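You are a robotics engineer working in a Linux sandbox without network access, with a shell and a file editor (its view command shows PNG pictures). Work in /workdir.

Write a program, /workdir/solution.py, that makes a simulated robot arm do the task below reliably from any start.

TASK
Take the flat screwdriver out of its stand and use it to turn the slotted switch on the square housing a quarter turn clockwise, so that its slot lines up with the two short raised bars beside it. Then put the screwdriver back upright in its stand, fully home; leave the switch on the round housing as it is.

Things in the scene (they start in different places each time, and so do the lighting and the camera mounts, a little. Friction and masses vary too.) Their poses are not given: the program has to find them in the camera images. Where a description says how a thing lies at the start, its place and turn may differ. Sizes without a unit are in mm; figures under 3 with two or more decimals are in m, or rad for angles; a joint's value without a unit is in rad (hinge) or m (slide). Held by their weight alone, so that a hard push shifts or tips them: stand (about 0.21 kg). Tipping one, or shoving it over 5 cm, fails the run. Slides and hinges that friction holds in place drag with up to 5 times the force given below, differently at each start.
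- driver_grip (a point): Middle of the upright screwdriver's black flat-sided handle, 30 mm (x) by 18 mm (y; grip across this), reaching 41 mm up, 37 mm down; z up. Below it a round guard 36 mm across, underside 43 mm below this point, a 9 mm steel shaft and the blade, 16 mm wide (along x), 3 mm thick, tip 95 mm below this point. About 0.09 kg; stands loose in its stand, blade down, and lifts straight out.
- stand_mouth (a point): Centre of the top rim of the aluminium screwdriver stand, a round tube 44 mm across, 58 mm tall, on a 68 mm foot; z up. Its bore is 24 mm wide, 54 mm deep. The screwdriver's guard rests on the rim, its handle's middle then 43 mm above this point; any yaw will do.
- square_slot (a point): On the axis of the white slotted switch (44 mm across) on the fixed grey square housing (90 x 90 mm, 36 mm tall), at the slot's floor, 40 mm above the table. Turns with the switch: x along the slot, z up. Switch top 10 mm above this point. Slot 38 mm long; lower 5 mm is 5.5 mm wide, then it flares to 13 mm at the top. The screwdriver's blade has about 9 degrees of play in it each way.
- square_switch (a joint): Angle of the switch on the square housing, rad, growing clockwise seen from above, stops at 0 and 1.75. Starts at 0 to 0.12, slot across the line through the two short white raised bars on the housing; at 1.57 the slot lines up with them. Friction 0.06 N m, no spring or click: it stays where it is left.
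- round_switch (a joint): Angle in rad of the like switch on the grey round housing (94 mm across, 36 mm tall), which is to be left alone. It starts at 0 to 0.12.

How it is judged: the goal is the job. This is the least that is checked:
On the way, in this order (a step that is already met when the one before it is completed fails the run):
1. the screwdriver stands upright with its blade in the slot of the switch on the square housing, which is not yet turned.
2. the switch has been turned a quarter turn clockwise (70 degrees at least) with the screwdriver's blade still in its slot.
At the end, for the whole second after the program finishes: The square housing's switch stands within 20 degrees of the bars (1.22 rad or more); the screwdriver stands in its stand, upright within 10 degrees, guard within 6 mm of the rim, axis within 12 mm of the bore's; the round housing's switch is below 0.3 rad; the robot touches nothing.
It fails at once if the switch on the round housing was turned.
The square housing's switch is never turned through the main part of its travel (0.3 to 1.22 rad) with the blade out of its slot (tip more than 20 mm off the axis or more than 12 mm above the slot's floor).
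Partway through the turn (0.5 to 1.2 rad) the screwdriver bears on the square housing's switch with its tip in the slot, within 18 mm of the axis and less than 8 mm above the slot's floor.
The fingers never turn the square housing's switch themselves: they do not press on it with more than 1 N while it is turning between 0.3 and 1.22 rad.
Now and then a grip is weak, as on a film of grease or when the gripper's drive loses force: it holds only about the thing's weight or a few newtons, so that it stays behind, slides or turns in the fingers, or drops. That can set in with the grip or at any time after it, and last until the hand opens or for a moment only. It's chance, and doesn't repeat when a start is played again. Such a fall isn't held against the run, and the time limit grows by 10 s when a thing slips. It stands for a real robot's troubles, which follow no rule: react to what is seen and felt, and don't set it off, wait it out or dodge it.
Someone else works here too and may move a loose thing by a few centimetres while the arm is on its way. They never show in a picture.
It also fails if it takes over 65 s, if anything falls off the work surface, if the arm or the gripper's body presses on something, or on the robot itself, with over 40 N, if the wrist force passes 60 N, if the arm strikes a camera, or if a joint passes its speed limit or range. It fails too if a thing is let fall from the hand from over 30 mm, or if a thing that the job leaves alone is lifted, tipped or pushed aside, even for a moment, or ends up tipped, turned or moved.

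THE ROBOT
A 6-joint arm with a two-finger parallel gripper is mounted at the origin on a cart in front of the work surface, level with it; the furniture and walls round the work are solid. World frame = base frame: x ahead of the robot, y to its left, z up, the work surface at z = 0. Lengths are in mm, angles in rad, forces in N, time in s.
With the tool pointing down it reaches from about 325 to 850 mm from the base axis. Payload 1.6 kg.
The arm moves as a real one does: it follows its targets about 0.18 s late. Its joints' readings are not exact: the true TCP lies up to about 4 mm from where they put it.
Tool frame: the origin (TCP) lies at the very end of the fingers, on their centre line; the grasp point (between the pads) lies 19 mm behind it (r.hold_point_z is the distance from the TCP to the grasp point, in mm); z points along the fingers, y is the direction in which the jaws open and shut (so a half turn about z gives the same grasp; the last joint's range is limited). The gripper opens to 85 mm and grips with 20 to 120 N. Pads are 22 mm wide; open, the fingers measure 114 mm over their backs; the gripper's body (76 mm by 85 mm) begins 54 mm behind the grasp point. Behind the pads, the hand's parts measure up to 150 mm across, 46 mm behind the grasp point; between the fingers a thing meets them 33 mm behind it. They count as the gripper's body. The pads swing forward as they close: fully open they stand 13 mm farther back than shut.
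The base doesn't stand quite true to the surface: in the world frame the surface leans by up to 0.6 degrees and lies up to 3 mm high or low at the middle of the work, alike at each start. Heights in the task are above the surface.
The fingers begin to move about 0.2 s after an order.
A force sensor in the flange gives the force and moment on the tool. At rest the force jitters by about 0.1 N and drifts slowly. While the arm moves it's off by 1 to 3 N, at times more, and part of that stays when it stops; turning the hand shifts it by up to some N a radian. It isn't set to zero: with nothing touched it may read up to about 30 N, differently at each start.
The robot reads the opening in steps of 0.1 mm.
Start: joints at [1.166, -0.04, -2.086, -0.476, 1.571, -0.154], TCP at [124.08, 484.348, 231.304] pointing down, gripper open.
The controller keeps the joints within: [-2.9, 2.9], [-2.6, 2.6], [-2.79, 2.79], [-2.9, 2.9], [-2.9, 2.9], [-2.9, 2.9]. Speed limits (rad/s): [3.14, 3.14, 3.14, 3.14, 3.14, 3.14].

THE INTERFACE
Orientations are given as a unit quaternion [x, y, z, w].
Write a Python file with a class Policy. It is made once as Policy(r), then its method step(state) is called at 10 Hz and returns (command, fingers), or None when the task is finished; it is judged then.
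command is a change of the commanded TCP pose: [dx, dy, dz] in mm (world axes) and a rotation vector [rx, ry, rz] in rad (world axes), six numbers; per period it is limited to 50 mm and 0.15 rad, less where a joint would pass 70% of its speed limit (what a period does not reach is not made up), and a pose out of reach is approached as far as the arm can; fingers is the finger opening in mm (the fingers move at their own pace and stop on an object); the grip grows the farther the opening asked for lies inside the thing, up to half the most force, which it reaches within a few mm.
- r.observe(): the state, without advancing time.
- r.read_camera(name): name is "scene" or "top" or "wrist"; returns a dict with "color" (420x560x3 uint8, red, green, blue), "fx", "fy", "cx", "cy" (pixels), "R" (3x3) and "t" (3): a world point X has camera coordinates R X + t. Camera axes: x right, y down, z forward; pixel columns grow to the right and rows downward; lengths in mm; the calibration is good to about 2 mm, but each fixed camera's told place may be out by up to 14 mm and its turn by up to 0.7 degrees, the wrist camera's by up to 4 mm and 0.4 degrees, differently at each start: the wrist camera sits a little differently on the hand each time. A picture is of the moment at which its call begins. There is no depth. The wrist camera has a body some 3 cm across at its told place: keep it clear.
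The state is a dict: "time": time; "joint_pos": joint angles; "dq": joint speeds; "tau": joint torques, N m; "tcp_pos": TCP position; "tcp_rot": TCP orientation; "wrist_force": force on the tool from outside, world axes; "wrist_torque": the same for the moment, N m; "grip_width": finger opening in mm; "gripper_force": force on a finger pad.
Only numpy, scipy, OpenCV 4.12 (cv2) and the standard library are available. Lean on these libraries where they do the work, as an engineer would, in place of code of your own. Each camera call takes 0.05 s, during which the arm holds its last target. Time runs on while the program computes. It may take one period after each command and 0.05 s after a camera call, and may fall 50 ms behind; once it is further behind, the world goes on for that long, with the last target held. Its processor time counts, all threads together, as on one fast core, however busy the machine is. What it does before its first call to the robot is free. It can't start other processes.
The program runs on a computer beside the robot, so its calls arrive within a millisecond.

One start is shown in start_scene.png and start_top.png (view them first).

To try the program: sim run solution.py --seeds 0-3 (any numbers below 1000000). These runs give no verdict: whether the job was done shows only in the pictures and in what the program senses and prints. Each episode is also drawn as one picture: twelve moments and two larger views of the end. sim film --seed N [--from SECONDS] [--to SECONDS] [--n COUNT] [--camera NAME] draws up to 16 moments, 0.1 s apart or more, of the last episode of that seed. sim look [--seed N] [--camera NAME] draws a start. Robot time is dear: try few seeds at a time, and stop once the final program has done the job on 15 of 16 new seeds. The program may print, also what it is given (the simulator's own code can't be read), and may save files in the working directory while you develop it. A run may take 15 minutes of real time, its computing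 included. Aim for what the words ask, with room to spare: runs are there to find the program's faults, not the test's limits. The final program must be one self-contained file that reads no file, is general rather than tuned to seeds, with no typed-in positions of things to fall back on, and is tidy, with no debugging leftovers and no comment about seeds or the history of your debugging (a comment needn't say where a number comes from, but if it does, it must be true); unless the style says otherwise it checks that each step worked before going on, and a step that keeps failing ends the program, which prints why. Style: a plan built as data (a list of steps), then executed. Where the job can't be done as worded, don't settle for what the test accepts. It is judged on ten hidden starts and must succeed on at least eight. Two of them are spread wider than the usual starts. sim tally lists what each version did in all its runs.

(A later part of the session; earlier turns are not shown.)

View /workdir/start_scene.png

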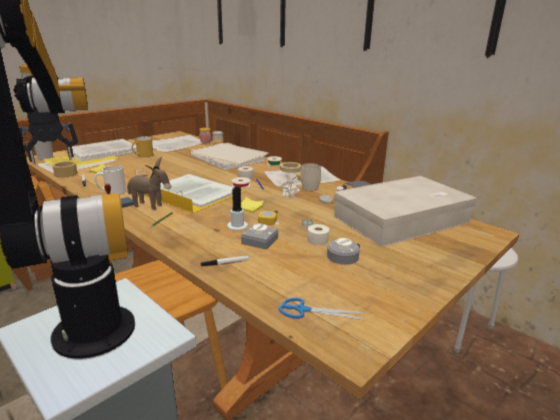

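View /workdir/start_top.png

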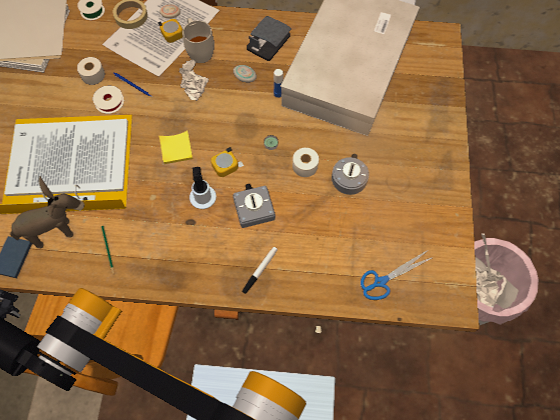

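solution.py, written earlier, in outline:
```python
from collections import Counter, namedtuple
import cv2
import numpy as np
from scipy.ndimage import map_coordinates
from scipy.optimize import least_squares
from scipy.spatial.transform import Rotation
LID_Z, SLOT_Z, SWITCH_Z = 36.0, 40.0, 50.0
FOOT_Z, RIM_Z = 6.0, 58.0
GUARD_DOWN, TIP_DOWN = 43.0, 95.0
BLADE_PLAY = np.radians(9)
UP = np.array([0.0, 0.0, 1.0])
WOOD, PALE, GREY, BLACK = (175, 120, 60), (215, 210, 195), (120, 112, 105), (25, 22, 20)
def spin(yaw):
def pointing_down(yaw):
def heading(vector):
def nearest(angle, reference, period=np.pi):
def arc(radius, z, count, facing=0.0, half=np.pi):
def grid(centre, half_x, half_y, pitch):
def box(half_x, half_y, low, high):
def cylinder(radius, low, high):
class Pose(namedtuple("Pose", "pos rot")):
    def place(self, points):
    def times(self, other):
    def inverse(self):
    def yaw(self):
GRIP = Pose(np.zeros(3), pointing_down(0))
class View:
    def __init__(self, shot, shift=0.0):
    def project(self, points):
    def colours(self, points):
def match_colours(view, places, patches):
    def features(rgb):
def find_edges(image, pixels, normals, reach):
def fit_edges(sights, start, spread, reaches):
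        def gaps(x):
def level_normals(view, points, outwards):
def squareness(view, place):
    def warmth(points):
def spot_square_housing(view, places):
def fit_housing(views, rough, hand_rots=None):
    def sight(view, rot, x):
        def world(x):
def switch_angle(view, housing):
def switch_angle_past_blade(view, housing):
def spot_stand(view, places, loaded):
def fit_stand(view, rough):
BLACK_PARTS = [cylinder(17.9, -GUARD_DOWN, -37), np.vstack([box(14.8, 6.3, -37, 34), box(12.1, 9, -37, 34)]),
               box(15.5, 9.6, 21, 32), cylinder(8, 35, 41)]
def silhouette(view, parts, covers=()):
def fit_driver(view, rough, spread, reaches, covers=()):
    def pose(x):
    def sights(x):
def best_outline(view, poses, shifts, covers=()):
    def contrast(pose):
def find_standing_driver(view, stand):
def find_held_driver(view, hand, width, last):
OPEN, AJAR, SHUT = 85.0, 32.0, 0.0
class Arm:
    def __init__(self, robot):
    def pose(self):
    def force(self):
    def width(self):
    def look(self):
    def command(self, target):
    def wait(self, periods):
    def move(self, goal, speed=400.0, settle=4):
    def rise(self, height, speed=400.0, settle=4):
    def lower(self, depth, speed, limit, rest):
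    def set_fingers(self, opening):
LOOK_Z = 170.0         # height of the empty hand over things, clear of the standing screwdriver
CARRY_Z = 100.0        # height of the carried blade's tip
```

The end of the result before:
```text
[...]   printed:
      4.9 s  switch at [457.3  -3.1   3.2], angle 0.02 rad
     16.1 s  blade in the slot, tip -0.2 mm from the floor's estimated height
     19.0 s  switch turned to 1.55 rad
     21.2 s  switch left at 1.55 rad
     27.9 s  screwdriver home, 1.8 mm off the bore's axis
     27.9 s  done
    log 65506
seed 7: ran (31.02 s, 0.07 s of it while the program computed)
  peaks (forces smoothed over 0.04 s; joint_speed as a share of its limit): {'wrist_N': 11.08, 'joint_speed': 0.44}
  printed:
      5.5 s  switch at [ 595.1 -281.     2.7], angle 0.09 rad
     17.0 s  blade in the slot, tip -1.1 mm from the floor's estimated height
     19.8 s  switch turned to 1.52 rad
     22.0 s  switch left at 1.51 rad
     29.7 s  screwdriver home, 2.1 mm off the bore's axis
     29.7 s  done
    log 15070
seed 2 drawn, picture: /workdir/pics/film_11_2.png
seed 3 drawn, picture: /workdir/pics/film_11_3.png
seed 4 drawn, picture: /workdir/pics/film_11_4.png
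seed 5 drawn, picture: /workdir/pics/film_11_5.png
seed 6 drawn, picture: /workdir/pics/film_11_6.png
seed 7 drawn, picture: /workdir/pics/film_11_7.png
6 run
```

```bash
cd /workdir; cat part1.py part2.py > solution.py; cat > t3.py <<'E'
from solution import *;import pickle,glob
np.set_printoptions(precision=2,suppress=True,linewidth=200)
Q=[];P=[]
for f in sorted(glob.glob('d/r_*.pk')):
    l,p,sh=pickle.load(open(f,'rb'))
    g=[s['gripper_force'] for s,t,fi in l if s['grip_width']<19];print(f,min(g),max(g),sh)
    for n,s,c in p[3:]:
        if s['grip_width']>40:
            h=Pose(s['tcp_pos'],Rotation.from_quat(s['tcp_rot']).as_matrix());v=View(c,h.rot@sh)
            st,q=fit_stand(v,spot_stand(v,grid(h.pos*[1,1,0],70,70,2.5),True));d,q2=find_standing_driver(v,st)
            print('  %.1f'%s['time'],st,'%.2f %.2f'%(q,q2),h.inverse().place(st)[:2],h.inverse().place(d.pos)[:2],'%.2f'%nearest(d.yaw-h.yaw,0))
E
python3 t3.py
```

View /workdir/pics/film_11_4.png

```text
d/r_12714.pk 59.28902864456177 60.7381135225296 [0.54 0.45 0.  ]
  6.9 [430.94 299.64  -7.89] 1.00 0.90 [8.25 6.62] [8.18 5.64] 0.58
  8.1 [430.91 299.49  -8.31] 1.00 0.92 [-0.33  0.1 ] [-0.57 -0.67] 0.01
  9.5 [430.99 299.42  -7.74] 1.00 0.84 [-0.18  0.56] [-1.11 -0.38] -0.01
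  28.7 [430.91 299.27  -4.98] 1.00 0.93 [-0.3   0.31] [-0.51 -1.05] -0.01
d/r_15070.pk 59.46892440319061 60.99912643432617 [1.71 1.2  0.  ]
  7.7 [514.02 239.44  -3.25] 1.00 0.79 [-1.14 -0.04] [ 1.42 -2.01] -0.62
  8.9 [514.16 239.33  -2.09] 1.00 0.79 [-1.13  2.34] [ 0.41 -0.62] -0.01
  10.2 [514.45 239.12  -2.3 ] 0.98 0.77 [-0.8   3.41] [-0.52  0.28] -0.01
  29.7 [513.86 239.12  -0.89] 0.99 0.88 [ 0.3  -0.19] [-0.51 -2.02] 0.01
d/r_18723.pk 59.24971282482147 60.77447175979614 [ 3.77 -0.79  0.  ]
  6.6 [597.84 222.5   -3.98] 1.00 0.83 [-17.23  -3.39] [-17.06  -4.26] 0.22
  7.5 [597.8  222.54  -4.26] 1.00 0.86 [-0.65 -0.05] [-0.57 -0.76] 0.02
  8.9 [597.66 222.56  -3.82] 1.00 0.79 [-0.7   0.45] [-1.22 -0.32] -0.00
  27.1 [597.48 222.32  -3.09] 0.99 0.90 [-0.49  0.06] [-1.47 -1.71] 0.00
d/r_22846.pk 58.53192329406738 60.311522483825684 [ 3.24 -0.14  0.  ]
  8.1 [589.85 263.5   -2.98] 1.00 0.87 [-7.8  -7.54] [-7.21 -7.62] 0.44
  9.2 [589.74 263.61  -3.52] 1.00 0.88 [1.4 0.1] [1.61 0.49] 0.01
  10.5 [590.15 263.27  -2.98] 1.00 0.83 [0.94 1.39] [0.24 1.73] -0.00
  32.4 [589.8  263.62  -3.25] 1.00 0.89 [0.77 0.72] [2.4  0.55] -0.00
d/r_23197.pk 59.40181910991669 60.92318415641785 [-2.07 -0.83  0.  ]
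  7.6 [618.85 155.43  -4.86] 1.00 0.88 [-0.04 -5.88] [ 0.34 -6.8 ] -0.46
  8.6 [618.95 155.35  -4.  ] 1.00 0.88 [-0.61 -0.02] [-0.34 -0.87] 0.00
  10.0 [618.88 155.17  -4.35] 0.99 0.79 [-0.37  1.23] [-1.01  0.16] -0.00
  29.6 [618.71 155.27  -3.21] 1.00 0.95 [-0.37 -0.07] [-0.9  -1.82] 0.01
d/r_42383.pk 59.44860577583313 60.9759521484375 [1.12 0.62 0.  ]
  7.5 [426.86 342.95  -4.63] 1.00 0.87 [ 2.34 -8.46] [ 2.84 -8.89] -1.02
  9.1 [427.   342.94  -3.88] 1.00 0.87 [-0.53 -0.08] [-0.87 -0.91] 0.00
  10.5 [427.32 342.3   -2.59] 0.99 0.81 [0.73 1.53] [-0.15  0.59] -0.01
  30.6 [427.07 342.72  -2.44] 1.00 0.94 [-0.06 -0.19] [-0.07 -1.74] -0.01
d/r_65506.pk 58.98624122142792 61.608814001083374 [ 1.28 -0.63  0.  ]
  6.5 [482.23 121.13   0.51] 1.00 0.82 [-2.76 -1.58] [-2.17 -2.2 ] -1.35
  8.5 [482.25 120.93   1.79] 1.00 0.95 [-0.12  1.24] [-0.45  0.71] -0.01
  9.8 [482.16 120.35   2.29] 0.99 0.79 [0.82 1.28] [-0.08  0.76] -0.01
  27.9 [482.22 120.95   1.67] 1.00 0.86 [-0.03  0.19] [-0.39 -1.44] -0.00
d/r_7629.pk 58.89386594295502 60.427433252334595 [2.77 3.21 0.  ]
  10.5 [472.17 231.73  -3.31] 1.00 0.86 [-2.36 19.06] [-1.67 18.59] -1.16
  12.2 [472.23 231.55  -1.29] 1.00 0.90 [ 0.89 -0.77] [ 0.88 -1.56] -0.02
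  13.6 [472.33 231.01  -0.95] 0.98 0.76 [ 1.26 -0.23] [ 0.66 -1.05] -0.03
  36.1 [472.21 231.54  -1.41] 1.00 0.90 [0.89 0.09] [ 1.6  -1.88] -0.00
```

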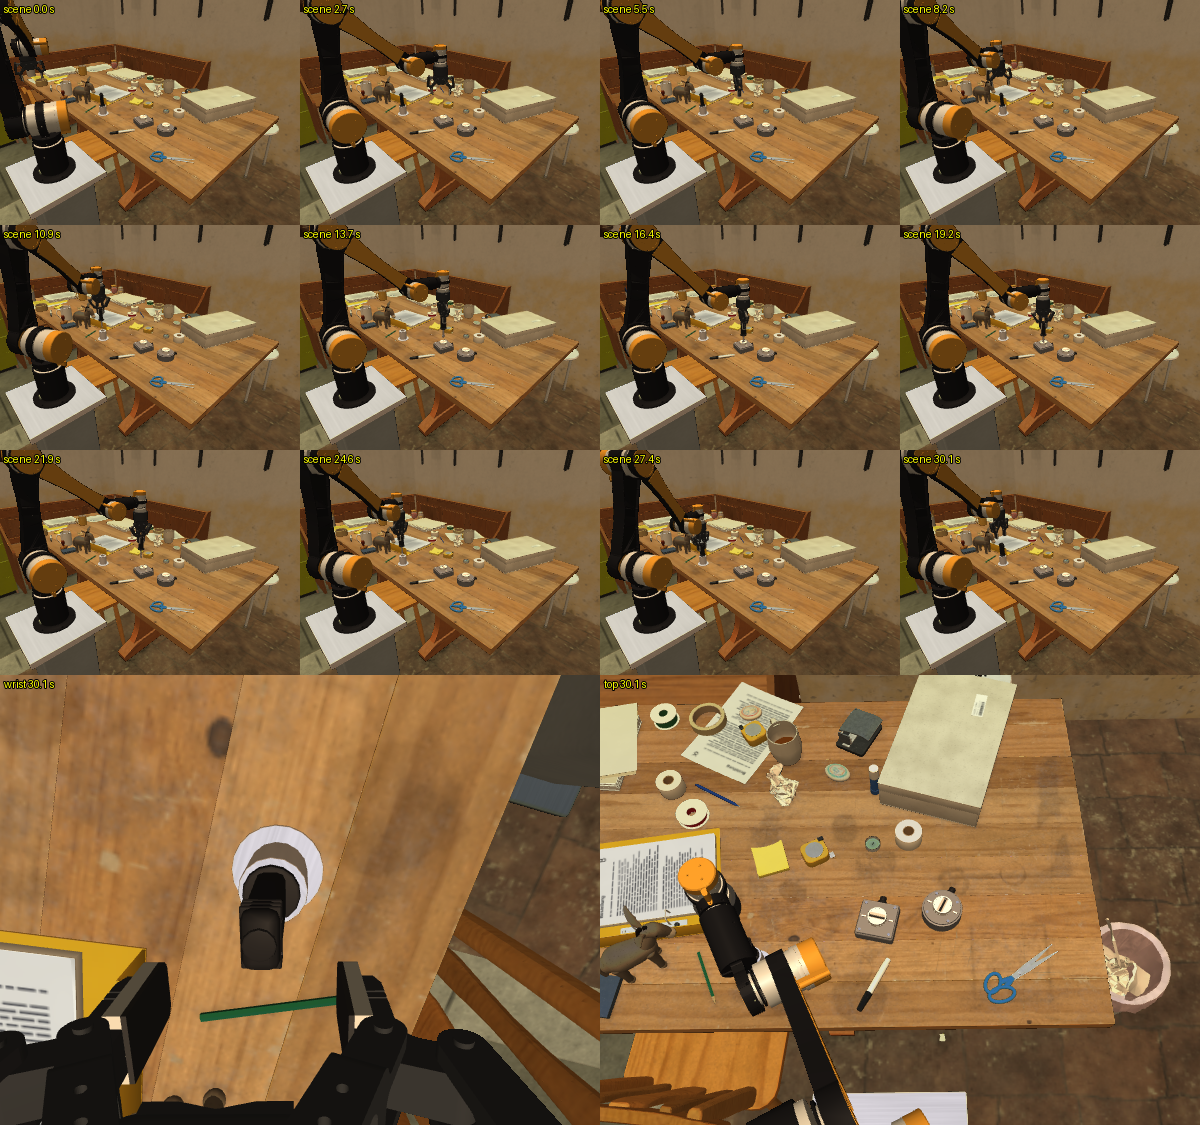

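```bash
cd /workdir; cat > kin.py <<'E'
from solution import *;import pickle,glob
np.set_printoptions(precision=2,suppress=True,linewidth=200)
def E(a,t):
    c,s=np.cos(t),np.sin(t);return np.array([[c,-s,0],[s,c,0],[0,0,1]] if a=='z' else [[c,0,s],[0,1,0],[-s,0,c]])
def fk(q,g,sg=1):
    R=E('z',q[0]);p=UP*g[0]+R@[0,g[4],0];R=R@E('y',q[1]);p=p+R[:,2]*g[1];R=R@E('y',-q[2]);p=p+R[:,2]*g[2];R=R@E('y',q[3]);p=p+R[:,2]*g[3]
    R=R@E('z',sg*(q[4]-np.pi/2))@E('y',np.pi/2)@E('z',np.pi+q[5]);return p+R[:,2]*g[5],R
if __name__=='__main__':
  S=[s for f in glob.glob('d/r_*.pk') for s,_,_ in pickle.load(open(f,'rb'))[0][::9]]
  for sg in(1,-1):
    r=least_squares(lambda g:np.concatenate([fk(s['joint_pos'],g,sg)[0]-s['tcp_pos'] for s in S]),[200,400,400,100,76,300]);print(sg,r.x,r.fun.std(),max((Rotation.from_matrix(fk(s['joint_pos'],r.x,sg)[1])*Rotation.from_quat(s['tcp_rot']).inv()).magnitude() for s in S))
E
python3 kin.py; for s in $(seq 100 159); do sim look --seed $s --camera top; done | sed -n '1p;$p'
```

```text
1 [243.78 367.2  343.53 203.31  76.6  222.06] 8.212482315103019e-14 3.139711077070547e-13
-1 [106.53 367.19 343.58 203.38  76.6   84.77] 0.3559581985902257 0.00916620435460157
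picture: /workdir/pics/look_27.png
picture: /workdir/pics/look_86.png
```

```bash
cd /workdir; cat > t4.py <<'E'
from kin import *;import solution
g=[243.78,367.2,343.53,203.31,76.6,222.06]
def ik(p,R,q):
    r=least_squares(lambda q:np.r_[fk(q,g)[0]-p,300*(fk(q,g)[1]-R).ravel()],q);return r.x,r.cost<1
def go(p,yaw,tilt):
    q=np.array([-.15,.3,-1.8,-.5,1.57,-yaw])
    for t in np.linspace(0,tilt,5): q,ok=ik(np.array(p,float),spin(yaw)@E('y',-t)@pointing_down(0),q)
    return q,ok
for r in(400,520,680):
  for y in(.9,1.2,1.5,1.9): print('stand',r,y,*go([r,0,101],y,.96),*go([r,0,200],y,.96))
for r in(400,520,700):
  for y in(0,.8,1.6,2.3,-.8,-1.6,-2.3,3.1): print('pick',r,y,*go([r,0,12],y,.7))
st,c=pickle.load(open('d/s_22846.pk','rb'));c=c['top'];o=[]
mc=solution.match_colours;sq=solution.squareness;L=[]
def m(v,p,pt):
    s=mc(v,p,pt);L.append(s.max())
    if len(p)>1000: L.append(s[np.linalg.norm(p-p[s.argmax()],axis=1)>70].max())
    return s
def s_(v,p): r=sq(v,p);L.append(r[0]);return r
solution.match_colours=m;solution.squareness=s_
for i in range(27,87):
  L.clear();im=cv2.imread(f'pics/look_{i}.png');c['color']=im[...,::-1].copy();v=View(c)
  h=spot_square_housing(v,REACH);s=spot_stand(v,REACH,True);print(i+73,h and h.pos[:2],s,np.array(L))
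  if h: cv2.line(im,*np.int32(v.project(h.place([[-60,0,36],[60,0,36]]))),(0,0,255))
  if s is not None: cv2.circle(im,np.int32(v.project(s)),18,(0,255,0))
  o.append(im[115:280,90:440])
cv2.imwrite('m2.png',np.vstack([np.hstack(o[i:i+5]) for i in range(0,60,5)]))
E
python3 t4.py
```

View /workdir/m2.png

```text
stand 400 0.9 [-0.7   0.43 -2.84 -1.65  2.53 -1.63] True [-0.7  -0.35 -2.74 -0.78  2.53 -1.63] True
stand 400 1.2 [-0.68  0.04 -2.6  -0.67  2.47 -2.07] True [-0.68 -0.3  -2.45 -0.17  2.47 -2.07] True
stand 400 1.5 [-0.62  0.09 -2.34 -0.22  2.35 -2.39] True [-0.62 -0.13 -2.18  0.16  2.35 -2.39] True
stand 400 1.9 [-0.52  0.23 -2.05  0.11  2.15 -2.67] True [-0.52  0.08 -1.89  0.42  2.15 -2.67] True
stand 520 0.9 [-0.52  0.69 -2.48 -1.81  2.51 -1.3 ] True [-0.52  0.25 -2.49 -1.39  2.51 -1.3 ] True
stand 520 1.2 [-0.52  0.39 -2.33 -0.95  2.52 -1.82] True [-0.52  0.09 -2.25 -0.57  2.52 -1.82] True
stand 520 1.5 [-0.49  0.36 -2.06 -0.32  2.42 -2.23] True [-0.49  0.17 -1.94 -0.02  2.42 -2.23] True
stand 520 1.9 [-0.42  0.49 -1.7   0.15  2.22 -2.59] True [-0.42  0.36 -1.56  0.42  2.22 -2.59] True
stand 680 0.9 [-0.38  0.88 -1.94 -1.64  2.47 -1.09] True [-0.38  0.62 -1.98 -1.41  2.47 -1.09] True
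stand 680 1.2 [-0.39  0.71 -1.85 -0.96  2.53 -1.6 ] True [-0.39  0.5  -1.81 -0.72  2.53 -1.6 ] True
stand 680 1.5 [-0.38  0.69 -1.56 -0.28  2.47 -2.07] True [-0.38  0.55 -1.47 -0.04  2.47 -2.07] True
stand 680 1.9 [-0.33  0.87 -1.06  0.36  2.28 -2.5 ] True [-0.33  0.79 -0.9   0.6   2.28 -2.5 ] True
pick 400 0 [-0.3   1.55 -2.55 -3.2   1.76 -0.23] True
pick 400 0.8 [-0.57  1.09 -2.74 -2.42  2.25 -1.31] True
pick 400 1.6 [-0.52  0.35 -2.47 -0.83  2.15 -2.25] True
pick 400 2.3 [-0.36  0.39 -2.14 -0.31  1.87 -2.76] True
pick 400 -0.8 [ 0.09  1.29 -2.56 -2.77  1.05  0.75] True
pick 400 -1.6 [ 0.16  0.55 -2.51 -1.33  0.89  1.82] True
pick 400 -2.3 [ 0.06  0.41 -2.18 -0.49  1.1   2.49] True
pick 400 3.1 [-0.15  0.45 -1.99 -0.17  1.5  -3.23] True
pick 520 0 [-0.2   1.22 -2.32 -2.66  1.7  -0.16] True
pick 520 0.8 [-0.42  0.93 -2.4  -2.04  2.22 -1.12] True
pick 520 1.6 [-0.41  0.55 -2.13 -0.76  2.19 -2.12] True
pick 520 2.3 [-0.29  0.62 -1.74 -0.16  1.91 -2.71] True
pick 520 -0.8 [ 0.06  1.07 -2.29 -2.29  1.06  0.73] True
pick 520 -1.6 [ 0.12  0.66 -2.15 -1.12  0.88  1.77] True
pick 520 -2.3 [ 0.05  0.63 -1.78 -0.31  1.09  2.48] True
pick 520 3.1 [-0.12  0.69 -1.55  0.03  1.52 -3.21] True
pick 700 0 [-0.14  1.16 -1.81 -2.09  1.66 -0.11] True
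pick 700 0.8 [-0.3   1.02 -1.82 -1.64  2.18 -0.98] True
pick 700 1.6 [-0.31  0.86 -1.51 -0.53  2.22 -2.  ] True
pick 700 2.3 [-0.23  1.03 -0.94  0.2   1.95 -2.65] True
pick 700 -0.8 [ 0.04  1.1  -1.75 -1.79  1.07  0.71] True
pick 700 -1.6 [ 0.09  0.92 -1.53 -0.77  0.88  1.73] True
pick 700 -2.3 [ 0.04  1.03 -1.    0.08  1.09  2.47] True
pick 700 3.1 [-0.1   1.22 -0.51  0.53  1.53 -3.18] True
100 [619. -42.] [455. 305.   0.] [0.87 0.81 0.78 0.02 0.81 0.14 0.44 0.87 0.73]
101 [529. -78.] [435. 320.   0.] [0.86 0.84 0.8  0.03 0.83 0.15 0.42 0.89 0.78]
102 [ 584. -198.] [510. 270.   0.] [0.86 0.84 0.79 0.02 0.82 0.17 0.47 0.91 0.54]
103 [ 606. -267.] [440. 255.   0.] [0.84 0.82 0.81 0.03 0.78 0.17 0.41 0.9  0.63]
104 [533.  23.] [485. 330.   0.] [0.86 0.85 0.82 0.04 0.83 0.17 0.92 0.62]
105 [622.  75.] [440. 310.   0.] [0.82 0.77 0.78 0.05 0.8  0.15 0.16 0.89 0.73]
106 [ 508. -168.] [570. 245.   0.] [0.86 0.84 0.81 0.03 0.8  0.17 0.12 0.91 0.64]
107 [475.  11.] [470. 185.   0.] [0.83 0.82 0.79 0.14 0.79 0.02 0.12 0.9  0.63]
108 [625. -84.] [520. 340.   0.] [0.86 0.84 0.84 0.14 0.83 0.03 0.92 0.67]
109 [ 490. -238.] [465. 265.   0.] [0.83 0.78 0.82 0.16 0.82 0.04 0.44 0.89 0.75]
110 [ 571. -129.] [495. 305.   0.] [0.88 0.86 0.83 0.17 0.82 0.04 0.9  0.68]
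111 [496.  89.] [485. 340.   0.] [0.86 0.84 0.77 0.02 0.83 0.16 0.9  0.61]
112 [574. -34.] [475. 320.   0.] [0.83 0.82 0.8  0.15 0.84 0.05 0.11 0.89 0.7 ]
113 [551.  16.] [495. 175.   0.] [0.82 0.81 0.76 0.17 0.79 0.04 0.89 0.68]
114 [ 615. -246.] [495. 120.   0.] [0.79 0.78 0.75 0.18 0.72 0.03 0.88 0.73]
115 [ 543. -208.] [410. 325.   0.] [0.84 0.82 0.8  0.04 0.81 0.17 0.88 0.67]
116 [ 527. -224.] [560. 365.   0.] [0.83 0.81 0.82 0.02 0.77 0.17 0.88 0.78]
117 [498.  55.] [620. 190.   0.] [0.87 0.87 0.85 0.15 0.82 0.04 0.18 0.91 0.63]
118 [ 506. -182.] [595. 180.   0.] [0.84 0.83 0.82 0.04 0.82 0.15 0.9  0.75]
119 [513.  -4.] [540. 355.   0.] [0.84 0.83 0.84 0.05 0.82 0.16 0.43 0.87 0.68]
120 [578. -66.] [470. 335.   0.] [0.79 0.78 0.72 0.17 0.68 0.04 0.18 0.9  0.64]
121 [600.  75.] [470. 305.   0.] [0.88 0.87 0.83 0.02 0.83 0.15 0.14 0.42 0.91 0.57]
122 [541. 105.] [670. 195.   0.] [0.83 0.82 0.79 0.04 0.81 0.17 0.88 0.77]
123 [566. -85.] [610. 200.   0.] [0.84 0.83 0.8  0.05 0.78 0.17 0.92 0.54]
124 [ 613. -213.] [450. 190.   0.] [0.85 0.81 0.82 0.17 0.82 0.03 0.11 0.91 0.73]
125 [661.  81.] [505. 160.   0.] [0.81 0.77 0.74 0.02 0.76 0.16 0.86 0.74]
126 [685. -27.] [555. 345.   0.] [0.84 0.84 0.79 0.04 0.76 0.17 0.91 0.58]
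127 [535.  73.] [580. 240.   0.] [0.85 0.84 0.84 0.15 0.8  0.04 0.89 0.62]
128 [ 634. -134.] [485. 210.   0.] [0.87 0.85 0.83 0.03 0.8  0.16 0.48 0.92 0.64]
129 [ 541. -249.] [555. 135.   0.] [0.82 0.81 0.77 0.03 0.79 0.18 0.11 0.91 0.6 ]
130 [537. -96.] [450. 195.   0.] [0.83 0.79 0.73 0.03 0.76 0.17 0.9  0.65]
131 [682. -61.] [670. 190.   0.] [0.8  0.75 0.76 0.04 0.72 0.16 0.88 0.69]
132 [ 610. -152.] [400. 350.   0.] [0.88 0.86 0.8  0.03 0.82 0.18 0.36 0.91 0.61]
133 [578. -30.] [585. 330.   0.] [0.85 0.84 0.82 0.17 0.84 0.02 0.4  0.9  0.62]
134 [ 609. -195.] [435. 230.   0.] [0.87 0.83 0.83 0.18 0.82 0.04 0.91 0.65]
135 [656.  41.] [615. 325.   0.] [0.85 0.83 0.77 0.17 0.8  0.03 0.47 0.9  0.6 ]
136 [537.  -6.] [615. 220.   0.] [0.82 0.82 0.84 0.16 0.83 0.02 0.14 0.91 0.64]
137 [487. 112.] [445. 295.   0.] [0.84 0.82 0.79 0.15 0.78 0.05 0.89 0.64]
138 [479.   8.] [550. 150.   0.] [0.88 0.85 0.84 0.17 0.81 0.03 0.46 0.91 0.61]
139 [418. 146.] [560. 315.   0.] [0.8  0.78 0.79 0.04 0.74 0.15 0.89 0.65]
140 [644.   9.] [555. 210.   0.] [0.86 0.84 0.81 0.17 0.78 0.04 0.92 0.62]
141 [ 545. -114.] [415. 355.   0.] [0.85 0.83 0.82 0.16 0.81 0.02 0.92 0.63]
142 [ 652. -158.] [515. 355.   0.] [0.83 0.78 0.78 0.16 0.79 0.03 0.1  0.86 0.65]
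143 [647.   9.] [455. 140.   0.] [0.85 0.84 0.76 0.17 0.77 0.02 0.91 0.6 ]
144 [ 592. -151.] [510. 290.   0.] [0.83 0.83 0.77 0.02 0.77 0.16 0.89 0.63]
145 [494.  17.] [705. 150.   0.] [0.8  0.77 0.78 0.14 0.75 0.02 0.9  0.73]
146 [552.  89.] [425. 220.   0.] [0.79 0.76 0.72 0.15 0.64 0.03 0.91 0.71]
147 [ 659. -269.] [460. 270.   0.] [0.83 0.8  0.7  0.18 0.73 0.04 0.42 0.91 0.6 ]
148 [ 648. -300.] [565. 210.   0.] [0.81 0.79 0.74 0.18 0.76 0.03 0.09 0.9  0.62]
149 [ 630. -266.] [485. 320.   0.] [0.87 0.83 0.82 0.04 0.82 0.17 0.91 0.69]
150 [ 686. -197.] [595. 185.   0.] [0.81 0.77 0.78 0.16 0.75 0.03 0.9  0.75]
151 [ 595. -324.] [480. 170.   0.] [0.89 0.89 0.82 0.18 0.81 0.02 0.32 0.89 0.63]
152 [ 534. -212.] [460. 310.   0.] [0.83 0.81 0.79 0.02 0.78 0.18 0.89 0.63]
153 [653. -45.] [445. 355.   0.] [0.84 0.82 0.78 0.05 0.8  0.19 0.91 0.61]
154 [516.  46.] [485. 165.   0.] [0.88 0.87 0.84 0.15 0.82 0.01 0.33 0.91 0.62]
155 [542. 119.] [595. 265.   0.] [0.82 0.79 0.78 0.01 0.77 0.17 0.9  0.63]
156 [ 576. -250.] [530. 190.   0.] [0.89 0.88 0.81 0.04 0.79 0.15 0.9  0.58]
157 [ 621. -156.] [510. 145.   0.] [0.87 0.86 0.86 0.16 0.85 0.05 0.14 0.44 0.92 0.68]
158 [ 610. -228.] [545. 280.   0.] [0.86 0.83 0.85 0.17 0.84 0.03 0.9  0.58]
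159 [ 651. -203.] [595. 200.   0.] [0.84 0.82 0.83 0.16 0.83 0.04 0.11 0.91 0.74]
```

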